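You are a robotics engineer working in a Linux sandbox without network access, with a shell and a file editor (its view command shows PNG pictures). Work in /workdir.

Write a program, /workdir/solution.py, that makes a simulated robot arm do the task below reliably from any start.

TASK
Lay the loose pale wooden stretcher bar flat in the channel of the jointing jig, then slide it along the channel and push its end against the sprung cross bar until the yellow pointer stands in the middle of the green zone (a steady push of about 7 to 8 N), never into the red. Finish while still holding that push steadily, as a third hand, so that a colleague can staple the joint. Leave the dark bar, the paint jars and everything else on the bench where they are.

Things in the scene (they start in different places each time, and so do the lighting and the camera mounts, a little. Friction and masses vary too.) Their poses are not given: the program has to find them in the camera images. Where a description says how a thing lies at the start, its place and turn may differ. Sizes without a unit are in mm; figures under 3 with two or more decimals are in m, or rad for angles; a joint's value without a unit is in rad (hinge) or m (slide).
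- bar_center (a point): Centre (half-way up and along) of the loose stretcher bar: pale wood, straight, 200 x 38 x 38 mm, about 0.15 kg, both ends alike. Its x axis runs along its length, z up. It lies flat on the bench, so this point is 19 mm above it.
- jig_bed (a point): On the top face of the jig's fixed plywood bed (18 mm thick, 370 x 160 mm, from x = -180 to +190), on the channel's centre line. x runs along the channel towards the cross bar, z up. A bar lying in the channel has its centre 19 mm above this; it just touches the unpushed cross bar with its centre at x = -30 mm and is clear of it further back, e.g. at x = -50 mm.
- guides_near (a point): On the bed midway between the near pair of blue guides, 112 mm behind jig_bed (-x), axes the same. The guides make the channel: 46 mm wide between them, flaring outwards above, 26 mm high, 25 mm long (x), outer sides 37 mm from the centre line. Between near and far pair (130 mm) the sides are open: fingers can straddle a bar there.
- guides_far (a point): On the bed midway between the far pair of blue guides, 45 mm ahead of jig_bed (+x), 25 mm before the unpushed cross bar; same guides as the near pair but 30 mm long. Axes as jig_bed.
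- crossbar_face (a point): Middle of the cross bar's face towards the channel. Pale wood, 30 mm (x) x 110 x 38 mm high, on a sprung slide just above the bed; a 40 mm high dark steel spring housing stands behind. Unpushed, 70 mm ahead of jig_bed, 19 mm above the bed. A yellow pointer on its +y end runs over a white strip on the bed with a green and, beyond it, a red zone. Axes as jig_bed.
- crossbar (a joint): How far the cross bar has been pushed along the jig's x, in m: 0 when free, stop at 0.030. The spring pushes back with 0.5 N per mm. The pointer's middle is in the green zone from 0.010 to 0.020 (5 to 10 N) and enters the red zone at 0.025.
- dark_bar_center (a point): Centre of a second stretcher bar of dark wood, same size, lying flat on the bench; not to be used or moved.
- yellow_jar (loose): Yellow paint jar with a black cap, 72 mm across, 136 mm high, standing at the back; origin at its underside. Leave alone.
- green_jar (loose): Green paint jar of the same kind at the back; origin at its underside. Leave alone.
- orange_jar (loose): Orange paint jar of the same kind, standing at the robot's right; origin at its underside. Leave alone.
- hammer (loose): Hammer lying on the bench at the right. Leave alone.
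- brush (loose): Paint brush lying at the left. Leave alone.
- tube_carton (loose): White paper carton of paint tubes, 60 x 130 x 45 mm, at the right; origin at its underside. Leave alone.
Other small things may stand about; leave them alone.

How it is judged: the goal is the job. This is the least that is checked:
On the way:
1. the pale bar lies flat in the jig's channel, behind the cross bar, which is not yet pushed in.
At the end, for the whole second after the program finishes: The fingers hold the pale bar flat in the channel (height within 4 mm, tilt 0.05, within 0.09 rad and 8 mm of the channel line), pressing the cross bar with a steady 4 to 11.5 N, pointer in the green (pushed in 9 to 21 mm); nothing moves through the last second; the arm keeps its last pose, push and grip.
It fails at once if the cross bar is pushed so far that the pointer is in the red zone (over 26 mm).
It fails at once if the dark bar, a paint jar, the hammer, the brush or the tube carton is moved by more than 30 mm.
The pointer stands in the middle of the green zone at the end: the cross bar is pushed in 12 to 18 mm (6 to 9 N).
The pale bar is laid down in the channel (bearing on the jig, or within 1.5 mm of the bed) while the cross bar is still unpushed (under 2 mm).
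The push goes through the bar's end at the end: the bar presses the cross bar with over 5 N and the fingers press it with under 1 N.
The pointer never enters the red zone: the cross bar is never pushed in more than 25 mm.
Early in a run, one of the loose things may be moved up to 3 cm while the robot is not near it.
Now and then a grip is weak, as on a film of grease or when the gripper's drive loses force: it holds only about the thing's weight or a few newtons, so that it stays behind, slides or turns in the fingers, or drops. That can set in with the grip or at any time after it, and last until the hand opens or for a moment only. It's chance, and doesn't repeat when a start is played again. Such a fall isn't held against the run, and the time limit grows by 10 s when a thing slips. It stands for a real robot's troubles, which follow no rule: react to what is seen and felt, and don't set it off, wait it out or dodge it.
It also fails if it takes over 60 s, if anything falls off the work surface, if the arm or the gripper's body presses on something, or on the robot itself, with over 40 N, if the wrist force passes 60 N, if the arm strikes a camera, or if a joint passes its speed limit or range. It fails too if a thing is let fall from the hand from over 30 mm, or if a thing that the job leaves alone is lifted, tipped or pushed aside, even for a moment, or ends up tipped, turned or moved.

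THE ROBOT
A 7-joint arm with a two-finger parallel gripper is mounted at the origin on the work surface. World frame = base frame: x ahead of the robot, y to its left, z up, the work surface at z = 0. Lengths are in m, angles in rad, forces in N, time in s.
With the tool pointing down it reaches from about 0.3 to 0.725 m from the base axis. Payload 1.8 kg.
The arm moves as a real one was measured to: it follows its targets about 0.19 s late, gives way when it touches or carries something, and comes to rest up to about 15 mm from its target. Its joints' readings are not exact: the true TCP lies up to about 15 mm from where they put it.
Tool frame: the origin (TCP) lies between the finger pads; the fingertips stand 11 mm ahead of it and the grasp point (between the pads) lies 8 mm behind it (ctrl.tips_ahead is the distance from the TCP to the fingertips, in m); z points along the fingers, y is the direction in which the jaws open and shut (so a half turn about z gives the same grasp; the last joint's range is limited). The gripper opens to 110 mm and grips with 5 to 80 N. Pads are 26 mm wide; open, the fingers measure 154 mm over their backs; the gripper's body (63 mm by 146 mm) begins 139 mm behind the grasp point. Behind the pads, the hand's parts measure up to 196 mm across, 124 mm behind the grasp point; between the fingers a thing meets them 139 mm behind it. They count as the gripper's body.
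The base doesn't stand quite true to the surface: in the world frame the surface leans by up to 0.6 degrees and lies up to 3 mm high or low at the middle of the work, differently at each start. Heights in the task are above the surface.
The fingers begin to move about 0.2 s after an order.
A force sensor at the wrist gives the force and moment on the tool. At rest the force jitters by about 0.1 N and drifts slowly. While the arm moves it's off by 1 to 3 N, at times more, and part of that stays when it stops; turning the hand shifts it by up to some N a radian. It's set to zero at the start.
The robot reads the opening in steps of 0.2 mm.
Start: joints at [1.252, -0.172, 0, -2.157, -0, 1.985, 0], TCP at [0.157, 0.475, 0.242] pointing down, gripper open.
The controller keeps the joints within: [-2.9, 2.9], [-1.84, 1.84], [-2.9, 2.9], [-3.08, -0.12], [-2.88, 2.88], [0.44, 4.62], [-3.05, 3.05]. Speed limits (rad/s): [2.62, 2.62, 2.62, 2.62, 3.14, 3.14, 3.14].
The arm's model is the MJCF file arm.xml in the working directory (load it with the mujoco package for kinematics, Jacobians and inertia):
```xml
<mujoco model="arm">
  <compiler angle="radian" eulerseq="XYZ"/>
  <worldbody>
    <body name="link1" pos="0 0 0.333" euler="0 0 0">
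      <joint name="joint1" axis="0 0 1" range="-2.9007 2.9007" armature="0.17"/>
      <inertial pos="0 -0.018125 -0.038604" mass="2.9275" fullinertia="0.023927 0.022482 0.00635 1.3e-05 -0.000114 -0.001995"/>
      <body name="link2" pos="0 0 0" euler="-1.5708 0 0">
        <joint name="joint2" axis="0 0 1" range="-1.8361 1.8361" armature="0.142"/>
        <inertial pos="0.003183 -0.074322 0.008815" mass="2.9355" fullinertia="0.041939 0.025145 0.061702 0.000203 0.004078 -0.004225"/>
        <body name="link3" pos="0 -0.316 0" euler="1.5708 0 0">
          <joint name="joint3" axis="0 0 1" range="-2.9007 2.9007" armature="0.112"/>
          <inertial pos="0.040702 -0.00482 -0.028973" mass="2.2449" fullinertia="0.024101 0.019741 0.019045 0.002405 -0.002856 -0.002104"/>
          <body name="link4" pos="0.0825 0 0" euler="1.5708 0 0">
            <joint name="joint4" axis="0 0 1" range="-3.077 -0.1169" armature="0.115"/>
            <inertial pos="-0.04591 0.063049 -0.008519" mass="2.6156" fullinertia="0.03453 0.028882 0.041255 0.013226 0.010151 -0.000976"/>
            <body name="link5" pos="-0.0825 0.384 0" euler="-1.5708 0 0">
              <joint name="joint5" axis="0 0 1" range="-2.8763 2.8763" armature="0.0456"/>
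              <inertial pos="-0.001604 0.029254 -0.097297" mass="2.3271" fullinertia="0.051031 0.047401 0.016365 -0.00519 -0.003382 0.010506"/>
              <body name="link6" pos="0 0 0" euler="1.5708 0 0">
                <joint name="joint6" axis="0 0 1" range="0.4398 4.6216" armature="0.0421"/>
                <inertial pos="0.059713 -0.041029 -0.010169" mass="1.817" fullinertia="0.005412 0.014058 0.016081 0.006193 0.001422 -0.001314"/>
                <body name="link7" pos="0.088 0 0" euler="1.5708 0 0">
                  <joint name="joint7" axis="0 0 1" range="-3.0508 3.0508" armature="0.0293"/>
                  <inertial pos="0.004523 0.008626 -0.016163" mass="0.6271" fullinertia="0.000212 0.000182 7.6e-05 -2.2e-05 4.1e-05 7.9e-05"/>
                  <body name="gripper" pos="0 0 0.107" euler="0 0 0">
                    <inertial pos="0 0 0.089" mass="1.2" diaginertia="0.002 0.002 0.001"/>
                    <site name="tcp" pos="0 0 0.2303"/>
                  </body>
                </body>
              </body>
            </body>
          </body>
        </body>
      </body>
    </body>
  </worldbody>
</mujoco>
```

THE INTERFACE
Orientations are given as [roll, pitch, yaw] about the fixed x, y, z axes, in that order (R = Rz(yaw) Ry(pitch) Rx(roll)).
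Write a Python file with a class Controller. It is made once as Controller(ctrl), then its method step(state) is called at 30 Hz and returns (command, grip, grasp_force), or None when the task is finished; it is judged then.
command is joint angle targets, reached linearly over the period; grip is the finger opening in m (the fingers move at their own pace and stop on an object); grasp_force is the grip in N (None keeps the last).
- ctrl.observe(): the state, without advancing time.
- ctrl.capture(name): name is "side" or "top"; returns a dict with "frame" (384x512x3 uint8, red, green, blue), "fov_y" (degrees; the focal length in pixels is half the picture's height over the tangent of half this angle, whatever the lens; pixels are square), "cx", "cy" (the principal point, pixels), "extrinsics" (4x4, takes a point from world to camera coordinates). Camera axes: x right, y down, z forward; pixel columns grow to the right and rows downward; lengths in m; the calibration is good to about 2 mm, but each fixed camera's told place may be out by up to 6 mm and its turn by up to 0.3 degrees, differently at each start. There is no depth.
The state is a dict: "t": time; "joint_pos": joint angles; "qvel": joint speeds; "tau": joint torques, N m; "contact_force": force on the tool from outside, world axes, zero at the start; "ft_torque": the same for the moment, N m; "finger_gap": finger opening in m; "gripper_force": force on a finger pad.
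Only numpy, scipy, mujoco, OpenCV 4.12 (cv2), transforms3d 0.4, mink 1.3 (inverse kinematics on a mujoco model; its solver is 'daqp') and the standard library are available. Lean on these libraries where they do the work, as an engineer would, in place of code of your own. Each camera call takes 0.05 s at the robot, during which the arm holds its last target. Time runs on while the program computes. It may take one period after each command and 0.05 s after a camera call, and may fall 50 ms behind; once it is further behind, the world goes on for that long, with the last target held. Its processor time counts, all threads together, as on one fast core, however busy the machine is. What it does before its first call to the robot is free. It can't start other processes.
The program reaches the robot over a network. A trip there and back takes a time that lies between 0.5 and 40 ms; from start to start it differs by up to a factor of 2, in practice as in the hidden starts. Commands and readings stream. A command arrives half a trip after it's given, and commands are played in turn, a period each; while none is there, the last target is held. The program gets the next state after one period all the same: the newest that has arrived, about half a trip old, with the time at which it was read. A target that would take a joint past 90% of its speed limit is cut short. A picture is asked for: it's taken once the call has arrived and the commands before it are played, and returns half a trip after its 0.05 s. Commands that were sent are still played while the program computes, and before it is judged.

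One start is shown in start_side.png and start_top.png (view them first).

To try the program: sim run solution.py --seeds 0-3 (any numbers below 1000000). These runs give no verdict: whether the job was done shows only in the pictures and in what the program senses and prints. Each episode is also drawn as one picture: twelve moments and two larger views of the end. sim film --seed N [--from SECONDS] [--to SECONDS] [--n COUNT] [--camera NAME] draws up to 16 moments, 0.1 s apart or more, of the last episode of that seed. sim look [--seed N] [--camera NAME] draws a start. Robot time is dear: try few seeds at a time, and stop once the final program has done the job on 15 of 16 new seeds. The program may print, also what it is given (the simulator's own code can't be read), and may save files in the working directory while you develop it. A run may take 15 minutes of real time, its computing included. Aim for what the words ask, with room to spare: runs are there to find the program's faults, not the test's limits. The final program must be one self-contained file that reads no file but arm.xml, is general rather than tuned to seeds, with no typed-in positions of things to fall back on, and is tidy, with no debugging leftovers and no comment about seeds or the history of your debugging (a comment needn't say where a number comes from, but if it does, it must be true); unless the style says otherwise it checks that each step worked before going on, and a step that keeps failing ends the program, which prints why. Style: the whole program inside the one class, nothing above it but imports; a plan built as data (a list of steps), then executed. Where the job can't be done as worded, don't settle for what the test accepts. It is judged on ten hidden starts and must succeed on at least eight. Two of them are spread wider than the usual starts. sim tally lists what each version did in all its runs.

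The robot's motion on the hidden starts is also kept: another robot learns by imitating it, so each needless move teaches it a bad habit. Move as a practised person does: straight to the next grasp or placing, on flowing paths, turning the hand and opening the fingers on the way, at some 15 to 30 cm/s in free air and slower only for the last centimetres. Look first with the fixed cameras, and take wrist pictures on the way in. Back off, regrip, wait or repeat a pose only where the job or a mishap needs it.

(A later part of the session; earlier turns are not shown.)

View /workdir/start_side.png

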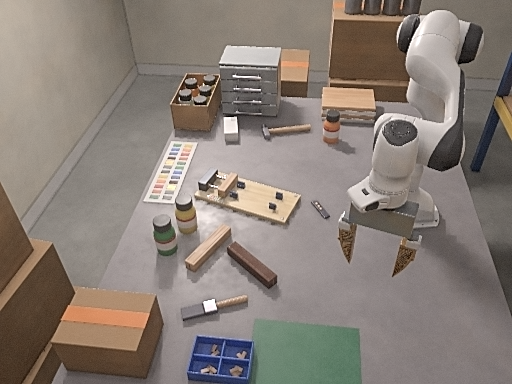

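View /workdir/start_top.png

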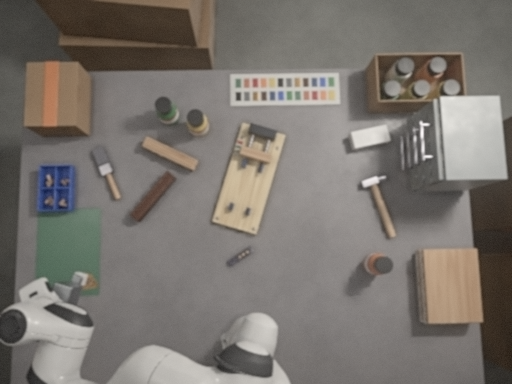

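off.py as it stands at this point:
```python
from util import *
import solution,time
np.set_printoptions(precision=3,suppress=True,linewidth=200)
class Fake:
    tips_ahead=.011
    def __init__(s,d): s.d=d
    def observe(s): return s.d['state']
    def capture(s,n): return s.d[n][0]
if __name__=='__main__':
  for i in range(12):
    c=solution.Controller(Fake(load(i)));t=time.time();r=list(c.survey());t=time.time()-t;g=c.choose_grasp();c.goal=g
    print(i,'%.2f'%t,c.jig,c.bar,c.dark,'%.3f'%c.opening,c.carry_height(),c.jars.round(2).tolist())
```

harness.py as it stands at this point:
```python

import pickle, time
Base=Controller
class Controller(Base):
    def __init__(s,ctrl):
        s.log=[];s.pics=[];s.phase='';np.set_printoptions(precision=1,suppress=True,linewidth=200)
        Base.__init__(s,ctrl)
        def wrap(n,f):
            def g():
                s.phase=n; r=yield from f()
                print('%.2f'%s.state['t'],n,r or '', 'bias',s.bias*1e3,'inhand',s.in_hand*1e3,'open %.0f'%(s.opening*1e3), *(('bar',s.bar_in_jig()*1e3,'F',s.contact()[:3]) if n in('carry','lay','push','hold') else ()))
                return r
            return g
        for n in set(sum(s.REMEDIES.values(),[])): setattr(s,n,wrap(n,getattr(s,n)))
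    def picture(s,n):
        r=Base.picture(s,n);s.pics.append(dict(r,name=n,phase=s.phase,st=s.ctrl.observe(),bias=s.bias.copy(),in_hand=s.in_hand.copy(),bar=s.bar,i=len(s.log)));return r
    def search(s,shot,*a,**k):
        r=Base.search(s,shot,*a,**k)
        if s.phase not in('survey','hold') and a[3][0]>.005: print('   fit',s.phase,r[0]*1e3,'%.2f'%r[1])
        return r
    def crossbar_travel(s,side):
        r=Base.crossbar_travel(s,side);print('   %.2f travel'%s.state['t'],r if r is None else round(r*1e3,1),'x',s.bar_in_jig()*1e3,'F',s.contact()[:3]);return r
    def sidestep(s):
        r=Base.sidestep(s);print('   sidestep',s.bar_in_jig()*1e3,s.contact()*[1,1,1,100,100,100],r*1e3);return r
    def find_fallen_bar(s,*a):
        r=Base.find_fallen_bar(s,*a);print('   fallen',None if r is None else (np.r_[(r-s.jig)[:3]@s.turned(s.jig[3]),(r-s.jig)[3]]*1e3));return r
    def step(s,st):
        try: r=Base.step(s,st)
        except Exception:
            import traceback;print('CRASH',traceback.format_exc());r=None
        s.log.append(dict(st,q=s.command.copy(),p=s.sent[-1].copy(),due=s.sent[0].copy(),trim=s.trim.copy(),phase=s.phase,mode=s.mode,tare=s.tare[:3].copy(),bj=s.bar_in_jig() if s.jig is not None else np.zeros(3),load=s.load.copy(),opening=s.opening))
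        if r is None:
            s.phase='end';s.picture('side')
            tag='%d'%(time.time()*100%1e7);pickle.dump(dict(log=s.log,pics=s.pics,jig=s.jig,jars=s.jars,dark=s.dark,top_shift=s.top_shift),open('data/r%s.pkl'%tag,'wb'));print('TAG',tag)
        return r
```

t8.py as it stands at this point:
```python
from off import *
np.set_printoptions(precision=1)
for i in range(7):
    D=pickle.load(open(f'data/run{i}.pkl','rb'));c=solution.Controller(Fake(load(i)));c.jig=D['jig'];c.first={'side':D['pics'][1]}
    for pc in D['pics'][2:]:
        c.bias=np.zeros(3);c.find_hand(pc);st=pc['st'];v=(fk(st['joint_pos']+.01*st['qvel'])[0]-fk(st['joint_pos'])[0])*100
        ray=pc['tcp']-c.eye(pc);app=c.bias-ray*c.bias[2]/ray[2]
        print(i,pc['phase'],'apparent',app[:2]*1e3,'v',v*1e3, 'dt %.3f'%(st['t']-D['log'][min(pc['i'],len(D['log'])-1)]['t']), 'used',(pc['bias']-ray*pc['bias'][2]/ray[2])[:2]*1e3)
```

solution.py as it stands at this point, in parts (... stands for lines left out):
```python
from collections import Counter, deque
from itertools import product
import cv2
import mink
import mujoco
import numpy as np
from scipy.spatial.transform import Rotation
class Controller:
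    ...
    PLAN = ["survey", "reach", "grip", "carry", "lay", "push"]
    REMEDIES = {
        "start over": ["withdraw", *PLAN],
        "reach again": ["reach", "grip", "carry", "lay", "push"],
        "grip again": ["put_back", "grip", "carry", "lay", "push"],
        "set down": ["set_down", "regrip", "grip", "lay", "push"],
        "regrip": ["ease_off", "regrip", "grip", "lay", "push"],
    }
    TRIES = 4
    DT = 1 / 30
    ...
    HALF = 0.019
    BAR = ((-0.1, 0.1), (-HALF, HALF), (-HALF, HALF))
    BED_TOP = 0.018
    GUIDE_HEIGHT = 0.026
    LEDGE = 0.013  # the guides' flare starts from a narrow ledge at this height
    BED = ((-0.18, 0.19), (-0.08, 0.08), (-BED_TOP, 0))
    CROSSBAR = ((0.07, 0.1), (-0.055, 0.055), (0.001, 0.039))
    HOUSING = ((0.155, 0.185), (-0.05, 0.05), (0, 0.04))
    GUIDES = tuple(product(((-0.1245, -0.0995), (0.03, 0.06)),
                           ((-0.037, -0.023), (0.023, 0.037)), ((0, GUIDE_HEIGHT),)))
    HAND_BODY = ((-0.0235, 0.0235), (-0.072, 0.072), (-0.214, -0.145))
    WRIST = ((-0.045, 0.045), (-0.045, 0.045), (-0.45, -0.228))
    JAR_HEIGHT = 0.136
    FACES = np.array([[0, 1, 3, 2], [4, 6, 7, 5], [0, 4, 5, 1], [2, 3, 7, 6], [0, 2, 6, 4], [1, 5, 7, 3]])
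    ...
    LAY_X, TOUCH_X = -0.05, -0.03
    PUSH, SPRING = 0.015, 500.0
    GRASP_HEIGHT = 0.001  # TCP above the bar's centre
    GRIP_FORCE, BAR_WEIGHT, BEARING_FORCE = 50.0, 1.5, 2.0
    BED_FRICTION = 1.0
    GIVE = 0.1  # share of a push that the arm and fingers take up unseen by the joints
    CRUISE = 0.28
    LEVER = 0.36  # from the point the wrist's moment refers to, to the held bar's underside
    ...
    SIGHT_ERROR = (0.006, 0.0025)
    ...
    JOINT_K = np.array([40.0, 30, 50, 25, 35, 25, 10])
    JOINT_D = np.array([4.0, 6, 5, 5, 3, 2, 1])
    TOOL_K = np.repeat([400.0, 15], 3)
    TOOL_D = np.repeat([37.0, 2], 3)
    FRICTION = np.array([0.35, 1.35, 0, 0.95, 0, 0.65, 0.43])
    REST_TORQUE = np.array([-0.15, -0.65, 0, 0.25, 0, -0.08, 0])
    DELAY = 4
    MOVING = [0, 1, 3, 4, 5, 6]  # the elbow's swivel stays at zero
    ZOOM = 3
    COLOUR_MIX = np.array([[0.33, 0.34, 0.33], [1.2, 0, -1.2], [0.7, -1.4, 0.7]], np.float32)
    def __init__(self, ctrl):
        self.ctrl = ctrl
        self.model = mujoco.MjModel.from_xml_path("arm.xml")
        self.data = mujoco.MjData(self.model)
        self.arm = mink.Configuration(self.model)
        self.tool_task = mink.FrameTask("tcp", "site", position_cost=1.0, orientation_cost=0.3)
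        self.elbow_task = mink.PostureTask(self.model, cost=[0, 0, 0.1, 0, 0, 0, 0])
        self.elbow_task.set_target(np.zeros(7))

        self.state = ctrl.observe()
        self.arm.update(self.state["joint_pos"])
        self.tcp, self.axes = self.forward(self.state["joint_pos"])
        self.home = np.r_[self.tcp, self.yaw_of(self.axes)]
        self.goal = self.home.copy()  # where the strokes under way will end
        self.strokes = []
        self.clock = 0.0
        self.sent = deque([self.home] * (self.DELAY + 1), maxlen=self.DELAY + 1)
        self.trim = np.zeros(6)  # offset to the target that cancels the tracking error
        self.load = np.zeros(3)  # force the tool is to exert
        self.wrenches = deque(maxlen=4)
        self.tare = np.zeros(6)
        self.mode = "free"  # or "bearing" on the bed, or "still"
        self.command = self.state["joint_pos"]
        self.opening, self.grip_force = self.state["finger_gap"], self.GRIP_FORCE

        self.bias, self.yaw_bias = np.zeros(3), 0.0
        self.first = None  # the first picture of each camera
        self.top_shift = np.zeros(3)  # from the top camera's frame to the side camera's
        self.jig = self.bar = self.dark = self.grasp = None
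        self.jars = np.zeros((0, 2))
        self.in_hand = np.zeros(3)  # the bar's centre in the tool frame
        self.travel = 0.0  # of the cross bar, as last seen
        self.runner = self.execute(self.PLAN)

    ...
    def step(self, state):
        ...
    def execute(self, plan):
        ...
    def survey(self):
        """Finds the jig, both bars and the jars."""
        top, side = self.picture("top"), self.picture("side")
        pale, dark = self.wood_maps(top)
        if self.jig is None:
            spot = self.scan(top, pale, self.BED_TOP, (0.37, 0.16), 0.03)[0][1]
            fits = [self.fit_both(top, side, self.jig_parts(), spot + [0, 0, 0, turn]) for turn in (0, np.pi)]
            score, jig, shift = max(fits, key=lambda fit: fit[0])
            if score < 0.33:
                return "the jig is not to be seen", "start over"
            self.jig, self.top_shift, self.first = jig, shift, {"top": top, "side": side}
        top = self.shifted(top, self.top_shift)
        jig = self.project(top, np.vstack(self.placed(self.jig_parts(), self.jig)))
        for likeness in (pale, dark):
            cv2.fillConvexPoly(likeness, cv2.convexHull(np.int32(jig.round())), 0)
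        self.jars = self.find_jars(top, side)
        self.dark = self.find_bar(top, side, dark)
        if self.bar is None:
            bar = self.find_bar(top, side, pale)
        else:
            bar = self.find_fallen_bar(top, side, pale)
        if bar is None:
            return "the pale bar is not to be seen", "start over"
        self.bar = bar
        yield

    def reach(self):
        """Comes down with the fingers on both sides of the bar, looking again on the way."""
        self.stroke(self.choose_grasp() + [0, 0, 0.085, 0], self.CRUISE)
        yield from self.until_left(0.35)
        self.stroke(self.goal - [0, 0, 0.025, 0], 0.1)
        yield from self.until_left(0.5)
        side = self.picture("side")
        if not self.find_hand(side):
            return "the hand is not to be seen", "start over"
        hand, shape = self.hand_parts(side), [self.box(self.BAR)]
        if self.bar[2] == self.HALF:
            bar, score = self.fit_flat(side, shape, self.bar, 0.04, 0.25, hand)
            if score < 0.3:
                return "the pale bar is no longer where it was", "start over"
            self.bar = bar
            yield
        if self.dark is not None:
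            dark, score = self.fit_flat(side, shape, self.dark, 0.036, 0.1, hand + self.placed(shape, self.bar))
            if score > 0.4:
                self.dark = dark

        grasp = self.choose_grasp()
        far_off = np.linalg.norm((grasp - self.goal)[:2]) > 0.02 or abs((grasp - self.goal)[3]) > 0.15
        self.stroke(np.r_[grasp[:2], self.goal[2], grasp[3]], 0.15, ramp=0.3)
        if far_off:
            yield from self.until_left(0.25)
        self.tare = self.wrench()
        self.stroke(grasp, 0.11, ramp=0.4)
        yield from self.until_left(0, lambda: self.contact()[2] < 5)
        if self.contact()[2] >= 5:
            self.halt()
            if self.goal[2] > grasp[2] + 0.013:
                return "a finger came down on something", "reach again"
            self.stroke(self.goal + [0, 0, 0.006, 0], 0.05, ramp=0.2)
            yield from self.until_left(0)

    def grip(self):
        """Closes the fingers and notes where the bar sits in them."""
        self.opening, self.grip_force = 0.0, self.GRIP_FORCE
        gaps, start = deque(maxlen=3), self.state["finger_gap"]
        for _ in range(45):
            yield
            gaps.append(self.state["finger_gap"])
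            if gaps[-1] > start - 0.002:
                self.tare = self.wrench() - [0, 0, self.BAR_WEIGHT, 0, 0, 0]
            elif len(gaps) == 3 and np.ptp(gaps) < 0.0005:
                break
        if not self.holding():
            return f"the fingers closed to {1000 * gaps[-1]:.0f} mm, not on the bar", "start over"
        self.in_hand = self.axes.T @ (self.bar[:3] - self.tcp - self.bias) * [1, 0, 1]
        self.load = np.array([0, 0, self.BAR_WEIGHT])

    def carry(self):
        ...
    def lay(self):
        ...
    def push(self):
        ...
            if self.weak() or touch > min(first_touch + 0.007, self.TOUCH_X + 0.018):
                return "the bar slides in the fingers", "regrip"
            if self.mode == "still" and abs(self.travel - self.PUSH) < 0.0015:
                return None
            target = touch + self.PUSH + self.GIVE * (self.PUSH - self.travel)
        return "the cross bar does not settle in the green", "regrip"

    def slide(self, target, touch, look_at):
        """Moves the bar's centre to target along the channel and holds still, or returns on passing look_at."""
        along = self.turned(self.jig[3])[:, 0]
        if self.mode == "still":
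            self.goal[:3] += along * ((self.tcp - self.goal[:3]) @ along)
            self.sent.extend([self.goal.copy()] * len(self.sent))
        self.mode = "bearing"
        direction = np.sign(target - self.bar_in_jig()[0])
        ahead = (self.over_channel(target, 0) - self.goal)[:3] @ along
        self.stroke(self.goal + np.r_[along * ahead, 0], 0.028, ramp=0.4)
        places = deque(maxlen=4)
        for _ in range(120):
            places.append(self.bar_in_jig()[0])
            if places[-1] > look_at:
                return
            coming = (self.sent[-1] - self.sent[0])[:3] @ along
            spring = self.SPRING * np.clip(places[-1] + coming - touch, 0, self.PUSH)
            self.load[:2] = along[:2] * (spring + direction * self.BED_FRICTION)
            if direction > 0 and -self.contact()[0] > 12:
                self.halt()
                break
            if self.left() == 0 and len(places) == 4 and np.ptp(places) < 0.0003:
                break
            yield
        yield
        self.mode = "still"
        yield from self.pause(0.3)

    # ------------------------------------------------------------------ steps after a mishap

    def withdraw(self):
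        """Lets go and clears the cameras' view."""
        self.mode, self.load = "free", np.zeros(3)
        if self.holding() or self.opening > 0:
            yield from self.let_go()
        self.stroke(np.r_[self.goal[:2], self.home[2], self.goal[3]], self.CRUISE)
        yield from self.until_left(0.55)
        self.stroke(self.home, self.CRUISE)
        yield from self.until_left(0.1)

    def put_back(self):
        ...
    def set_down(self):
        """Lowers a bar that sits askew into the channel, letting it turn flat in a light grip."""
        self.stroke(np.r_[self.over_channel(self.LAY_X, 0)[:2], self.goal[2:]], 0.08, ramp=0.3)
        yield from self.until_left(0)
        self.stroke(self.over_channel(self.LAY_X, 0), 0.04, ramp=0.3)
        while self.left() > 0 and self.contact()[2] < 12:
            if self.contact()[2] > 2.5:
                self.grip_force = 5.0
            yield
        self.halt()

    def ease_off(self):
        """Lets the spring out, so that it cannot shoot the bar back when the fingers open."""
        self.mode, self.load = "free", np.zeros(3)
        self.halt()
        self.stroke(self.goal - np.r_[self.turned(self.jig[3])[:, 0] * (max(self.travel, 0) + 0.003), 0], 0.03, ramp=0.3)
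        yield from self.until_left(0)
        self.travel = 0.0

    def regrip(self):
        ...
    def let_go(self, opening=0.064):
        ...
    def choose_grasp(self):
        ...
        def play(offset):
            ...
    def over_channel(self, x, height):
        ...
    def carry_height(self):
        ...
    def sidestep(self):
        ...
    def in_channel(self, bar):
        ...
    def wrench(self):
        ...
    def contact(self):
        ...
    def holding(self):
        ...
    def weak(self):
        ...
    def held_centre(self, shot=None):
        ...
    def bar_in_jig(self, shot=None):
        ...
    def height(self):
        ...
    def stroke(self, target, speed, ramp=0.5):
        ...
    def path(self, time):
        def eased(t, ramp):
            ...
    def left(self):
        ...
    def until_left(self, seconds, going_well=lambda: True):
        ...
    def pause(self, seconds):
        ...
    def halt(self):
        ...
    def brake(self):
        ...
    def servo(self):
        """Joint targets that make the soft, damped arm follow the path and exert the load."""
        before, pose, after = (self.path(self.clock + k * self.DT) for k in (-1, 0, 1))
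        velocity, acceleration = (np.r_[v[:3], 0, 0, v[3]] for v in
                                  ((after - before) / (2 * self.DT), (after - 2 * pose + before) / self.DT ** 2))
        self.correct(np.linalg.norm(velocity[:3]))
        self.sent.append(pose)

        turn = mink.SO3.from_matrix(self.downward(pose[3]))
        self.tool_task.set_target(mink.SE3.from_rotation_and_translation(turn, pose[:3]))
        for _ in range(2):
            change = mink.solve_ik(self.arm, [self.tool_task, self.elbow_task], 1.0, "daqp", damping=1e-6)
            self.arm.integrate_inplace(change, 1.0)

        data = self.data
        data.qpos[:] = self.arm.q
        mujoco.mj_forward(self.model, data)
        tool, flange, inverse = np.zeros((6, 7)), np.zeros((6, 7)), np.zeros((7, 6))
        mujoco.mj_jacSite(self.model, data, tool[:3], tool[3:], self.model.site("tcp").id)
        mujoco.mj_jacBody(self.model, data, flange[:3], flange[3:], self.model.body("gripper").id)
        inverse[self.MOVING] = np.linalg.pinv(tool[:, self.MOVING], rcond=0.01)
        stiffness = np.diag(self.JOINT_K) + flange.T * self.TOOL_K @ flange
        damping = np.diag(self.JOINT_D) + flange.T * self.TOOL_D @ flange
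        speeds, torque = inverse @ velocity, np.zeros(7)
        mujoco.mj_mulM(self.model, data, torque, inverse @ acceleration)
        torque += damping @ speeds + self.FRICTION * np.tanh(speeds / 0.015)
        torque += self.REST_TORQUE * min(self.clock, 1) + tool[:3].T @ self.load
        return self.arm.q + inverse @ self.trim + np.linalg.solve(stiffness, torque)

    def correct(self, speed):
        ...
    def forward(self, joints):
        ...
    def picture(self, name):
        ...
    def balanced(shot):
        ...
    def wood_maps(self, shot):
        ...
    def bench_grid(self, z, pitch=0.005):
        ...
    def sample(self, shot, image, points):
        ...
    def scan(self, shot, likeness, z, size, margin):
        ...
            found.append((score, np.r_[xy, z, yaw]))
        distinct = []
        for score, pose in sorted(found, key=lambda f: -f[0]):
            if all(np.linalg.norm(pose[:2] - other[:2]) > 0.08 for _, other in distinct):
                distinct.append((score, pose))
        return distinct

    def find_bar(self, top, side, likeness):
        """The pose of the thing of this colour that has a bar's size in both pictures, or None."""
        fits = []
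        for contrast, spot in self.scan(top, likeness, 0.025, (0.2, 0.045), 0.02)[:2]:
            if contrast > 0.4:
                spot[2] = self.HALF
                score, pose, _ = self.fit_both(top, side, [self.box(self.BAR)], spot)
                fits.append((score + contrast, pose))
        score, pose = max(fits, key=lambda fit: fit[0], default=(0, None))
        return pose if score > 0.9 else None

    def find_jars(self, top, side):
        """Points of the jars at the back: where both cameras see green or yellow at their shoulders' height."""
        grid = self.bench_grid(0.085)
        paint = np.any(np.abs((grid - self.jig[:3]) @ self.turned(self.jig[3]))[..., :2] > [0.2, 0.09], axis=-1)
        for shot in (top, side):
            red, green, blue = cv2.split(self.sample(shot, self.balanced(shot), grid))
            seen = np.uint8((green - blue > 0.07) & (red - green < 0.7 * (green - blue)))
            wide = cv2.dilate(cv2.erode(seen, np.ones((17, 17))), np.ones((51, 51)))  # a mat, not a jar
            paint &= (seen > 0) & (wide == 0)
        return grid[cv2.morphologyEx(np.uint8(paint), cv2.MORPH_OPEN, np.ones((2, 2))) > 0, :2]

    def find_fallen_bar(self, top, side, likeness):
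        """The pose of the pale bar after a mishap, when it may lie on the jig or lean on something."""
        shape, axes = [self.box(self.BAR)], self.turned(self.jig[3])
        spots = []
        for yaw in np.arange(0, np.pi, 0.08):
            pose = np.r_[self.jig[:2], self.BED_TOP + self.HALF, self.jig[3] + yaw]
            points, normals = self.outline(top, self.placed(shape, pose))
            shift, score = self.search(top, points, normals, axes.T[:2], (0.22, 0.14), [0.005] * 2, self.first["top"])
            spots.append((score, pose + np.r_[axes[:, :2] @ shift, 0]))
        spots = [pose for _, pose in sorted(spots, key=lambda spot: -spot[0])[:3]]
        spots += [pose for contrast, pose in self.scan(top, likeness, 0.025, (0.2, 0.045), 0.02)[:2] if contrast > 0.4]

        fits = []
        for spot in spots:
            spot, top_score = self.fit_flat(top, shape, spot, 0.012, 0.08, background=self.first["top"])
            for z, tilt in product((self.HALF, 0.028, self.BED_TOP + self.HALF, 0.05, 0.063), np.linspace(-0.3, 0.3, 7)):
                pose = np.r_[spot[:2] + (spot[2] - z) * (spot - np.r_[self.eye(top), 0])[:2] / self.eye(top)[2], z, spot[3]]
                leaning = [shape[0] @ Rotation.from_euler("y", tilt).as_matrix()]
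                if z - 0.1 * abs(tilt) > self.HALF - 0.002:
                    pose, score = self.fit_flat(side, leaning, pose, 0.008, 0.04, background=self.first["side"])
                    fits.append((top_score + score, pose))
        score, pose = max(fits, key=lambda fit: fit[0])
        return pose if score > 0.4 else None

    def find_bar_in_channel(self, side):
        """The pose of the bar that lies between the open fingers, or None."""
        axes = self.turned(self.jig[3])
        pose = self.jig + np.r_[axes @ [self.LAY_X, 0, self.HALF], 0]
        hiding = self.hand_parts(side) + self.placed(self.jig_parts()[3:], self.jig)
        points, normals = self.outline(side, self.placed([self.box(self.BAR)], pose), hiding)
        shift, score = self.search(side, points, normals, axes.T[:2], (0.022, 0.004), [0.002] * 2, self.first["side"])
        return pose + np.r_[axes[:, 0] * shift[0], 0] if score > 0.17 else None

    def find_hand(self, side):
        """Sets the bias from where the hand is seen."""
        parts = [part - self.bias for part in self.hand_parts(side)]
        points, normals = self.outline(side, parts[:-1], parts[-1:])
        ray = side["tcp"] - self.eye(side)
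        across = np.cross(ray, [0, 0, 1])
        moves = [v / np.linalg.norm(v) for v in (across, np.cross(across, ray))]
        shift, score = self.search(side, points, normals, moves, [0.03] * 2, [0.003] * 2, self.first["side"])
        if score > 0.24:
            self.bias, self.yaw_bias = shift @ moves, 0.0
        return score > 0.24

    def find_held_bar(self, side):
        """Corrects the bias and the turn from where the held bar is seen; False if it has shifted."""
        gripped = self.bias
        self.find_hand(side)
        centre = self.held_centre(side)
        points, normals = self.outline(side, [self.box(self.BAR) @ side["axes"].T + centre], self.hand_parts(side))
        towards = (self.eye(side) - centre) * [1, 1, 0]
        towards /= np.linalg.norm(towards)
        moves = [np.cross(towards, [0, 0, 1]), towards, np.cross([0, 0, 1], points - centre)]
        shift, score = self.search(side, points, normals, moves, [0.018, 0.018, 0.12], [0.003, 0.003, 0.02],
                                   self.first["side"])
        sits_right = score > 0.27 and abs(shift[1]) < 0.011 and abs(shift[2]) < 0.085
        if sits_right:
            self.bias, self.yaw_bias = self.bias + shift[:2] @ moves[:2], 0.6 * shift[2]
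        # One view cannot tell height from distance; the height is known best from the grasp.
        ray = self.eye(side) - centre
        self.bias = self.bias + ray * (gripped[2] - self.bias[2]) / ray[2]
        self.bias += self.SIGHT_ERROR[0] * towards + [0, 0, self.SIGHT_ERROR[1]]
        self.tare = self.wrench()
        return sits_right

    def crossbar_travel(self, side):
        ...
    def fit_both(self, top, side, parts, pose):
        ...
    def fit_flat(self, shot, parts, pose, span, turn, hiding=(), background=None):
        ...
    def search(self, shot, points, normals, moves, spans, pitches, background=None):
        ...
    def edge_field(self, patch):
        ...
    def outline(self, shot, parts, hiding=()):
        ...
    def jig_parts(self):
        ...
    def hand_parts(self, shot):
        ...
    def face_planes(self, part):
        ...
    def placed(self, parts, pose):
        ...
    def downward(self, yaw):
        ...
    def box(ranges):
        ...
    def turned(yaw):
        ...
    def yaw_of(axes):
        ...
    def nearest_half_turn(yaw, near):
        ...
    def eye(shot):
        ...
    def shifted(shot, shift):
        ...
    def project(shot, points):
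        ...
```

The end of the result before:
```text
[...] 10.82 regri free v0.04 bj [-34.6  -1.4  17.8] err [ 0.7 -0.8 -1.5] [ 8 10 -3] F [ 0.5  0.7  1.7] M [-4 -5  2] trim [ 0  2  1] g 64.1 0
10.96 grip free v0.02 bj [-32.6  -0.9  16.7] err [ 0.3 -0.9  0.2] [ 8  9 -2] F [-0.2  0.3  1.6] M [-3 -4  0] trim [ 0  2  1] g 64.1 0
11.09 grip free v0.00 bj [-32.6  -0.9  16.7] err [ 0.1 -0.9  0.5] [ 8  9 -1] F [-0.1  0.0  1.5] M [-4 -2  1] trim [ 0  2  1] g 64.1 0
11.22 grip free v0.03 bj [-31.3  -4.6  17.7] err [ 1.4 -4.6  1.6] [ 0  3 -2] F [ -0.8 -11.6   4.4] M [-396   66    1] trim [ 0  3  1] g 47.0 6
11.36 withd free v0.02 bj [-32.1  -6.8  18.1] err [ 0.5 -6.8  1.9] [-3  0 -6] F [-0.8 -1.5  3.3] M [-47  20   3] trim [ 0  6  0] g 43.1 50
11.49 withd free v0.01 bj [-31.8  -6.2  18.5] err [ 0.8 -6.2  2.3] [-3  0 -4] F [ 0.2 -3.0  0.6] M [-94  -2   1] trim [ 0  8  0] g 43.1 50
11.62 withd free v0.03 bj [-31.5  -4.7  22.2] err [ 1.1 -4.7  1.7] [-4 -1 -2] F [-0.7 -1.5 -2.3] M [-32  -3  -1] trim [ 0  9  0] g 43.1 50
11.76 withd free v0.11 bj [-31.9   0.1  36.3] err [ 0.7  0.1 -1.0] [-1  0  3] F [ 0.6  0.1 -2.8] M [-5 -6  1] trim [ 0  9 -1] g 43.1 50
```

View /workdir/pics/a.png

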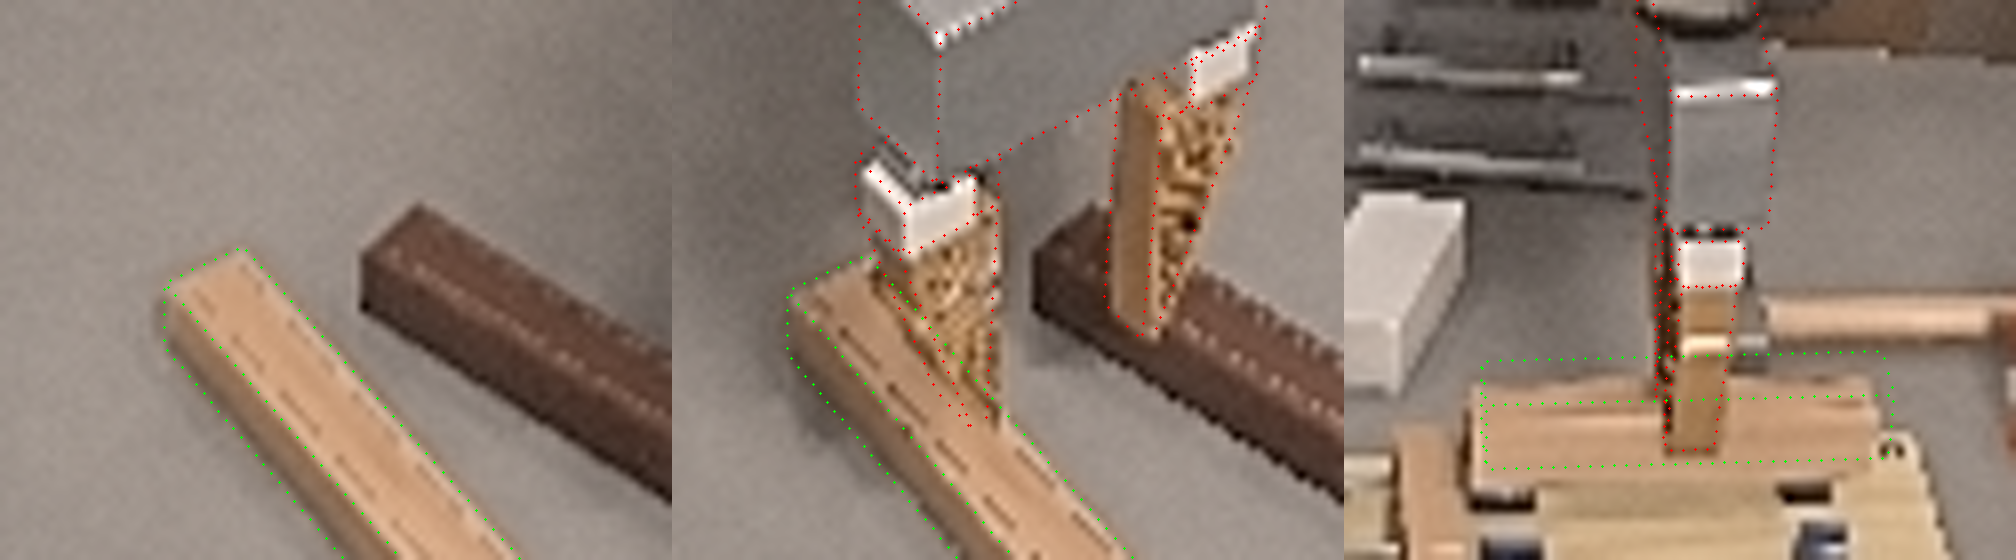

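```bash
cd /workdir; python - <<'E'
exec(open('ed.py').read())
rep("        self.top_shift = np.zeros(3)  # from the top camera's frame to the side camera's\n","        self.offsets = []  # (place, shift there from the top camera's frame to the side camera's)\n")
cut("            self.jig, self.top_shift,","        jig = self.project",'''            self.jig, self.offsets, self.first = jig, [(jig[:3], shift)], {"top": top, "side": side}
        top = self.shifted(top, self.offsets[0][1])
''')
cut("        self.dark = self.find_bar(","        if bar is None:",'''        self.dark, _ = self.find_bar(top, side, dark)
        if self.bar is None:
            bar, shift = self.find_bar(top, side, pale)
            if bar is not None:
                self.offsets.append((bar[:3], self.offsets[0][1] + shift))
        else:
            bar = self.find_fallen_bar(top, side, pale)
''')
cut("    def find_bar(","    def find_jars",'''    def find_bar(self, top, side, likeness):
        """The thing of this colour that has a bar's size in both pictures: (pose or None, shift between)."""
        fits = []
        for contrast, spot in self.scan(top, likeness, 0.025, (0.2, 0.045), 0.02)[:2]:
            spot[2] = self.HALF
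            score, pose, shift = self.fit_both(top, side, [self.box(self.BAR)], spot)
            fits.append((score + contrast, pose, shift))
        score, pose, shift = max(fits, key=lambda fit: fit[0])
        return (pose if score > 0.9 else None), shift

''')
cut("        fits = []\n        for spot in spots:","    def find_bar_in_channel",'''        fits = []
        for spot in spots:
            spot, top_score = self.fit_flat(top, shape, spot, 0.012, 0.08, background=self.first["top"])
            ray = spot[:3] - self.eye(top)
            on_bed = np.all(np.abs((spot - self.jig)[:3] @ axes)[:2] < [0.18, 0.08])
            floor = self.HALF + self.BED_TOP * on_bed
            for lift, lean in [(0, 0), *product((0.01, 0.02, 0.03), (-0.8, -0.4, 0, 0.4, 0.8))]:
                guess = spot + np.r_[ray * (floor + lift - spot[2]) / ray[2], 0]
                guess[:3] += self.camera_offset(guess[:3]) - self.offsets[0][1]
                leaning = [shape[0] @ Rotation.from_euler("y", lean * lift / 0.08).as_matrix()]
                pose, score = self.fit_flat(side, leaning, guess, 0.008, 0.04, background=self.first["side"])
                doubt = 0.03 * (lift > 0) + 0.04 * (np.linalg.norm((pose - guess)[:2]) / 0.008) ** 2
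                fits.append((top_score + score - doubt, pose))
        score, pose = max(fits, key=lambda fit: fit[0])
        return pose if score > 0.35 else None

''')
rep("sorted(spots, key=lambda spot: -spot[0])[:3]]","sorted(spots, key=lambda spot: -spot[0])[:2]]")
cut("    def find_hand","        points, normals = self.outline(side, parts[:-1]",'''    def camera_offset(self, place):
        """How far the side camera puts things near this place from where the top camera puts them."""
        places, shifts = zip(*self.offsets)
        return np.average(shifts, axis=0, weights=1 / (np.sum((places - place)[:, :2] ** 2, axis=1) + 1e-4))

    def find_hand(self, side):
        """Sets the bias from where the hand is seen. Along the line of sight the top camera's frame counts."""
        prior = self.camera_offset(side["tcp"])
        parts = [part - self.bias + prior for part in self.hand_parts(side)]
''')
rep("self.bias, self.yaw_bias = shift @ moves, 0.0","self.bias, self.yaw_bias = prior + shift @ moves, 0.0")
rep("[0.018, 0.018, 0.12]","[0.018, 0.024, 0.12]");rep("abs(shift[1]) < 0.011","abs(shift[1]) < 0.016")
rep("        if self.holding() or self.opening > 0:\n","        if self.state[\"finger_gap\"] > 0.02:\n")
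cut("    def lay(","    def push",'''    def lay(self, tries=5):
        """Lowers the bar until it bears on the bed, stepping aside if it meets a guide."""
        for _ in range(tries):
            touched = yield from self.descend(tare_above=self.GUIDE_HEIGHT + 0.006)
            if not self.holding():
                return "the bar slipped out of the fingers", "start over"
            if not touched:
                return "the bar does not come to bear on the bed", "regrip"
            if self.height() < self.LEDGE / 2:
                self.mode, self.load = "bearing", np.array([0, 0, self.BAR_WEIGHT - self.BEARING_FORCE])
                return None
            self.stroke(self.goal + self.sidestep(), 0.04, ramp=0.25)
            yield from self.until_left(0.05)
        return "the bar keeps catching on the guides", "set down"

    def descend(self, tare_above=np.inf):
        """Lowers the held bar until it meets something, and tells if it did."""
        floor = self.over_channel(self.LAY_X, -0.014)[2]
        self.stroke(np.r_[self.goal[:2], floor, self.goal[3]], 0.035, ramp=0.3)
        while self.left() > 0 and self.holding():
            if self.height() > tare_above:
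                self.tare = self.wrench()
            elif self.contact()[2] > 2 or (abs(self.contact()[1]) > 1.5 and self.height() > self.LEDGE):
                break
            yield
        touched = self.left() > 0
        self.halt()
        yield from self.pause(0.13)
        return touched

''')
cut("    def slide","    # ------------------------------------------------------------------ steps after",'''    def slide(self, target, touch, look_at):
        """Moves the bar's centre to target along the channel and holds still, or returns on passing look_at.

        It creeps over the last millimetres and stops on arrival, as the joints' friction would
        leave a move of set length short or long.
        """
        along = self.turned(self.jig[3])[:, 0]
        self.mode = "bearing"
        self.brake()
        direction = np.sign(target - self.bar_in_jig()[0])
        ahead = (self.over_channel(target - 0.004, 0) - self.goal)[:3] @ along
        if ahead > 0.001:
            self.stroke(self.goal + np.r_[along * ahead, 0], 0.028, ramp=0.4)
        places, creeping = deque([self.bar_in_jig()[0]] * 3, maxlen=3), False
        while not creeping or self.left() > 0:
            if not creeping and self.left() < 0.35:
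                self.stroke(self.goal + np.r_[along * direction * 0.012, 0], 0.009, ramp=0.25)
                creeping = True
            places.append(self.bar_in_jig()[0])
            if places[-1] > look_at:
                return
            coming = places[-1] + (places[-1] - places[0]) * self.DELAY / 2
            spring = self.SPRING * np.clip(coming - touch, 0, self.PUSH)
            self.load[:2] = along[:2] * (spring + direction * self.BED_FRICTION)
            if direction * (coming - target) > 0 or direction * -self.contact()[0] > 12:
                break
            yield
        self.halt(along)
        self.load[:2] = along[:2] * spring
        yield
        self.mode = "still"
        yield from self.pause(0.4)

''')
cut("        self.stroke(self.over_channel(self.LAY_X, 0), 0.04","    def ease_off",'''        self.tare = self.wrench()
        yield from self.descend()
        self.grip_force = 5.0
        yield from self.pause(0.2)
        yield from self.lay(tries=3)
        self.mode = "free"

''')
cut("    def halt","    def brake",'''    def halt(self, only=None):
        """Drops the strokes under way and stays where the arm has got to, or only so in one direction."""
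        self.goal, self.strokes = self.sent[0].copy(), []
        gap = self.tcp - self.goal[:3]
        self.goal[:3] += gap if only is None else only * (gap @ only)
        self.sent.extend([self.goal] * len(self.sent))

''')
rep("np.tanh(speeds / 0.015)","np.tanh(speeds / 0.008)")
save()
h=open('harness.py').read()
h=h.replace("top_shift=s.top_shift","top_shift=s.offsets[0][1],offsets=s.offsets").replace("def g():","def g(**k):").replace("yield from f()","yield from f(**k)")
open('harness.py','w').write(h)
E
sed -i 's/c.top_shift/c.offsets[0][1]/' t4.py
cat > t10.py <<'E'
from off import *
import sys
for i in sys.argv[1:]:
  D=pickle.load(open(f'data/run{i}.pkl','rb'));P=D['pics'];S=[k for k,p in enumerate(P) if p['name']=='top']
  c=solution.Controller(Fake(dict(state=P[0]['st'],top=[P[0]],side=[P[1]])));list(c.survey())
  for k in S[1:2]:
    c.ctrl.d=dict(state=P[0]['st'],top=[P[k]],side=[P[k+1]]);t=time.time();r=list(c.survey());print(i,r,time.time()-t,(c.bar-c.jig)[:3]@c.turned(c.jig[3])*1e3,(c.bar-c.jig)[3],c.in_channel(c.bar))
E
python t10.py 7; . fn.sh; inj push 0 9; inj drop 0.25 6;  inj turn 0.2 10
```

```text
7 [None] 1.9425256252288818 [-52.173  -2.641  19.   ] -0.0048000000000000265 True
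seed 9: ran (17.63 s, 0.23 s of it while the program computed)
    0.42 survey  bias [0. 0. 0.] inhand [0. 0. 0.] open 110
       fit reach [ 1.1 -1.3] 0.36
       fit reach [19.   7.4  6.4] 0.55
       fit reach [0. 0. 0.] 0.62
    3.83 reach  bias [-6.4 15.5 -0.9] inhand [0. 0. 0.] open 78
    4.27 grip  bias [-6.4 15.5 -0.9] inhand [-0.5  0.   4.1] open 0
       fit carry [-3.  -8.3] 0.49
       fit carry [  1.3   3.5 -38.4] 0.44
    7.81 carry  bias [-0.4 40.9  1.6] inhand [-0.5  0.   4.1] open 0 bar [-41.8  18.2  72.8] F [ 0.4  1.3 -0. ]
       sidestep [-51.7   3.5  38.9] [ -0.3   2.9   1.   82.6  10.8 -15.9] [ -2.    8.8   2.  -15.9]
    10.18 lay  bias [-0.4 40.9  1.6] inhand [-0.5  0.   4.1] open 0 bar [-49.9  11.   23.8] F [-0.8  0.8  3.5]
       fit push [-2.8] 0.47
       11.47 travel 4.3 x [-23.7  12.1  23.9] F [-2.5 -0.3  2.1]
       fit push [-1.4] 0.46
       12.06 travel 4.0 x [-11.8  12.7  25.7] F [-1.7 -0.3  1.6]
    12.06 push ('the bar slides in the fingers', 'regrip') bias [-0.4 40.9  1.6] inhand [-0.5  0.   4.1] open 0 bar [-11.8  12.7  25.7] F [-1.7 -0.3  1.6]
    Step 'push' failed: the bar slides in the fingers. Remedy: regrip.
    12.68 ease_off  bias [-0.4 40.9  1.6] inhand [-0.5  0.   4.1] open 0
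       fit regrip [20.   3.1] 0.35
    13.85 regrip  bias [-0.4 40.9  1.6] inhand [-0.5  0.   4.1] open 64
    14.25 grip  bias [-0.4 40.9  1.6] inhand [-3.4  0.   2.1] open 0
    14.38 lay  bias [-0.4 40.9  1.6] inhand [-3.4  0.   2.1] open 0 bar [-30.7   6.1  19.2] F [ 0.4 -0.  -1.2]
       fit push [-2.2] 0.43
       15.02 travel 5.9 x [-23.9   8.5  18.4] F [-3.1 -1.1  2. ]
       fit push [-1.2] 0.45
       16.17 travel 15.6 x [-13.3   7.5  18.5] F [-7.4 -0.4  2.5]
    16.17 push  bias [-0.4 40.9  1.6] inhand [-3.4  0.   2.1] open 0 bar [-13.3   7.5  18.5] F [-7.4 -0.4  2.5]
1 run
seed 6: ran (34.13 s, 2.98 s of it while the program computed)
    0.43 survey  bias [0. 0. 0.] inhand [0. 0. 0.] open 110
       fit reach [10.2 -1.7] 0.51
       fit reach [ 1.3  0.  12.8] 0.51
       fit reach [0. 0. 0.] 0.68
    3.47 reach  bias [-7.2  2.7 -1.2] inhand [0. 0. 0.] open 78
    3.90 grip  bias [-7.2  2.7 -1.2] inhand [-0.7 -0.   4.9] open 0
    5.70 carry ('the bar slipped out of the fingers', 'start over') bias [-7.2  2.7 -1.2] inhand [-0.7 -0.   4.9] open 0 bar [-56.4 164.4  91.8] F [-0.   0.5  1.3]
    Step 'carry' failed: the bar slipped out of the fingers. Remedy: start over.
    9.37 withdraw  bias [-7.2  2.7 -1.2] inhand [-0.7 -0.   4.9] open 64
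       fallen [-65.1 114.2   1.    3.2]
    11.18 survey  bias [-7.2  2.7 -1.2] inhand [-0.7 -0.   4.9] open 64
       fit reach [ 6.5 -3.7] 0.52
       fit reach [0.6 0.  9.6] 0.44
       fit reach [0. 0. 0.] 0.70
    15.21 reach  bias [-5.7  2.9 -2.9] inhand [-0.7 -0.   4.9] open 78
    15.64 grip ('the fingers closed to 42 mm, not on the bar', 'start over') bias [-5.7  2.9 -2.9] inhand [-0.7 -0.   4.9] open 0
    Step 'grip' failed: the fingers closed to 42 mm, not on the bar. Remedy: start over.
    19.34 withdraw  bias [-5.7  2.9 -2.9] inhand [-0.7 -0.   4.9] open 64
       fallen [-65.5 105.3   1.   10.4]
    20.58 survey  bias [-5.7  2.9 -2.9] inhand [-0.7 -0.   4.9] open 64
       fit reach [ 7.2 -3.1] 0.50
       fit reach [ 0.6  0.  12.8] 0.53
       fit reach [0. 0. 0.] 0.70
    24.62 reach  bias [-6.4  2.5 -2.5] inhand [-0.7 -0.   4.9] open 78
    25.05 grip  bias [-6.4  2.5 -2.5] inhand [ 1.2  0.  22.5] open 0
       fit carry [4.2 0.7] 0.42
       fit carry [ 0.  11.8 -3.2] 0.54
    26.85 carry  bias [-4.7 13.7  0. ] inhand [ 1.2  0.  22.5] open 0 bar [-48.8  13.   76.1] F [0.1 0.8 0.3]
       sidestep [-49.3   0.7  35.7] [-1.2  1.1  4.3 28.  48.4  0.4] [0.7 6.8 2.  0.4]
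    29.28 lay  bias [-4.7 13.7  0. ] inhand [ 1.2  0.  22.5] open 0 bar [-49.2   8.   21.7] F [-1.4  0.4  4.5]
       fit push [0.2] 0.48
       30.58 travel 6.6 x [-23.9   9.3  21.8] F [-3.3 -0.1  2.2]
       fit push [1.3] 0.45
       31.15 travel 10.6 x [-19.4   9.2  21.9] F [-4.7 -0.1 -0. ]
       fit push [0.6] 0.44
       32.69 travel 14.6 x [-14.4   9.1  21.9] F [-7.1  0.5  3.6]
    32.69 push  bias [-4.7 13.7  0. ] inhand [ 1.2  0.  22.5] open 0 bar [-14.4   9.1  21.9] F [-7.1  0.5  3.6]
1 run
seed 10: ran (14.22 s, 0.25 s of it while the program computed)
    0.42 survey  bias [0. 0. 0.] inhand [0. 0. 0.] open 110
       fit reach [ 6.7 -4.8] 0.38
       fit reach [ 1.4 -2.2 30.4] 0.43
       fit reach [0.6 0.  6.4] 0.54
    3.21 reach  bias [-10.3   9.3  -3.1] inhand [0. 0. 0.] open 78
    3.67 grip  bias [-10.3   9.3  -3.1] inhand [-15.3  -0.    3.7] open 0
       fit carry [ 1.3 -4.1] 0.36
       fit carry [-3.   2.3 -1.6] 0.38
    6.92 carry  bias [-7.5 23.1 -0.6] inhand [-15.3  -0.    3.7] open 0 bar [-50.8  15.   75.7] F [-0.2  1.3 -0.3]
       sidestep [-49.6  -0.3  30.8] [-0.5  0.6  5.  16.4 56.4 -5.9] [ 1.1  4.1  2.  -5.9]
    9.38 lay  bias [-7.5 23.1 -0.6] inhand [-15.3  -0.    3.7] open 0 bar [-49.1   4.5  18.5] F [-0.8 -0.4  3.9]
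       fit push [-0.2] 0.44
       10.75 travel 7.6 x [-23.6   4.5  18.8] F [-4.4 -1.8  2.8]
       fit push [1.] 0.43
       11.33 travel 12.0 x [-19.    4.4  18.9] F [-6.  -1.2 -0.2]
       fit push [1.8] 0.45
       12.74 travel 15.6 x [-15.    3.9  18.8] F [-7.4 -0.9  3.7]
    12.74 push  bias [-7.5 23.1 -0.6] inhand [-15.3  -0.    3.7] open 0 bar [-15.    3.9  18.8] F [-7.4 -0.9  3.7]
1 run
```

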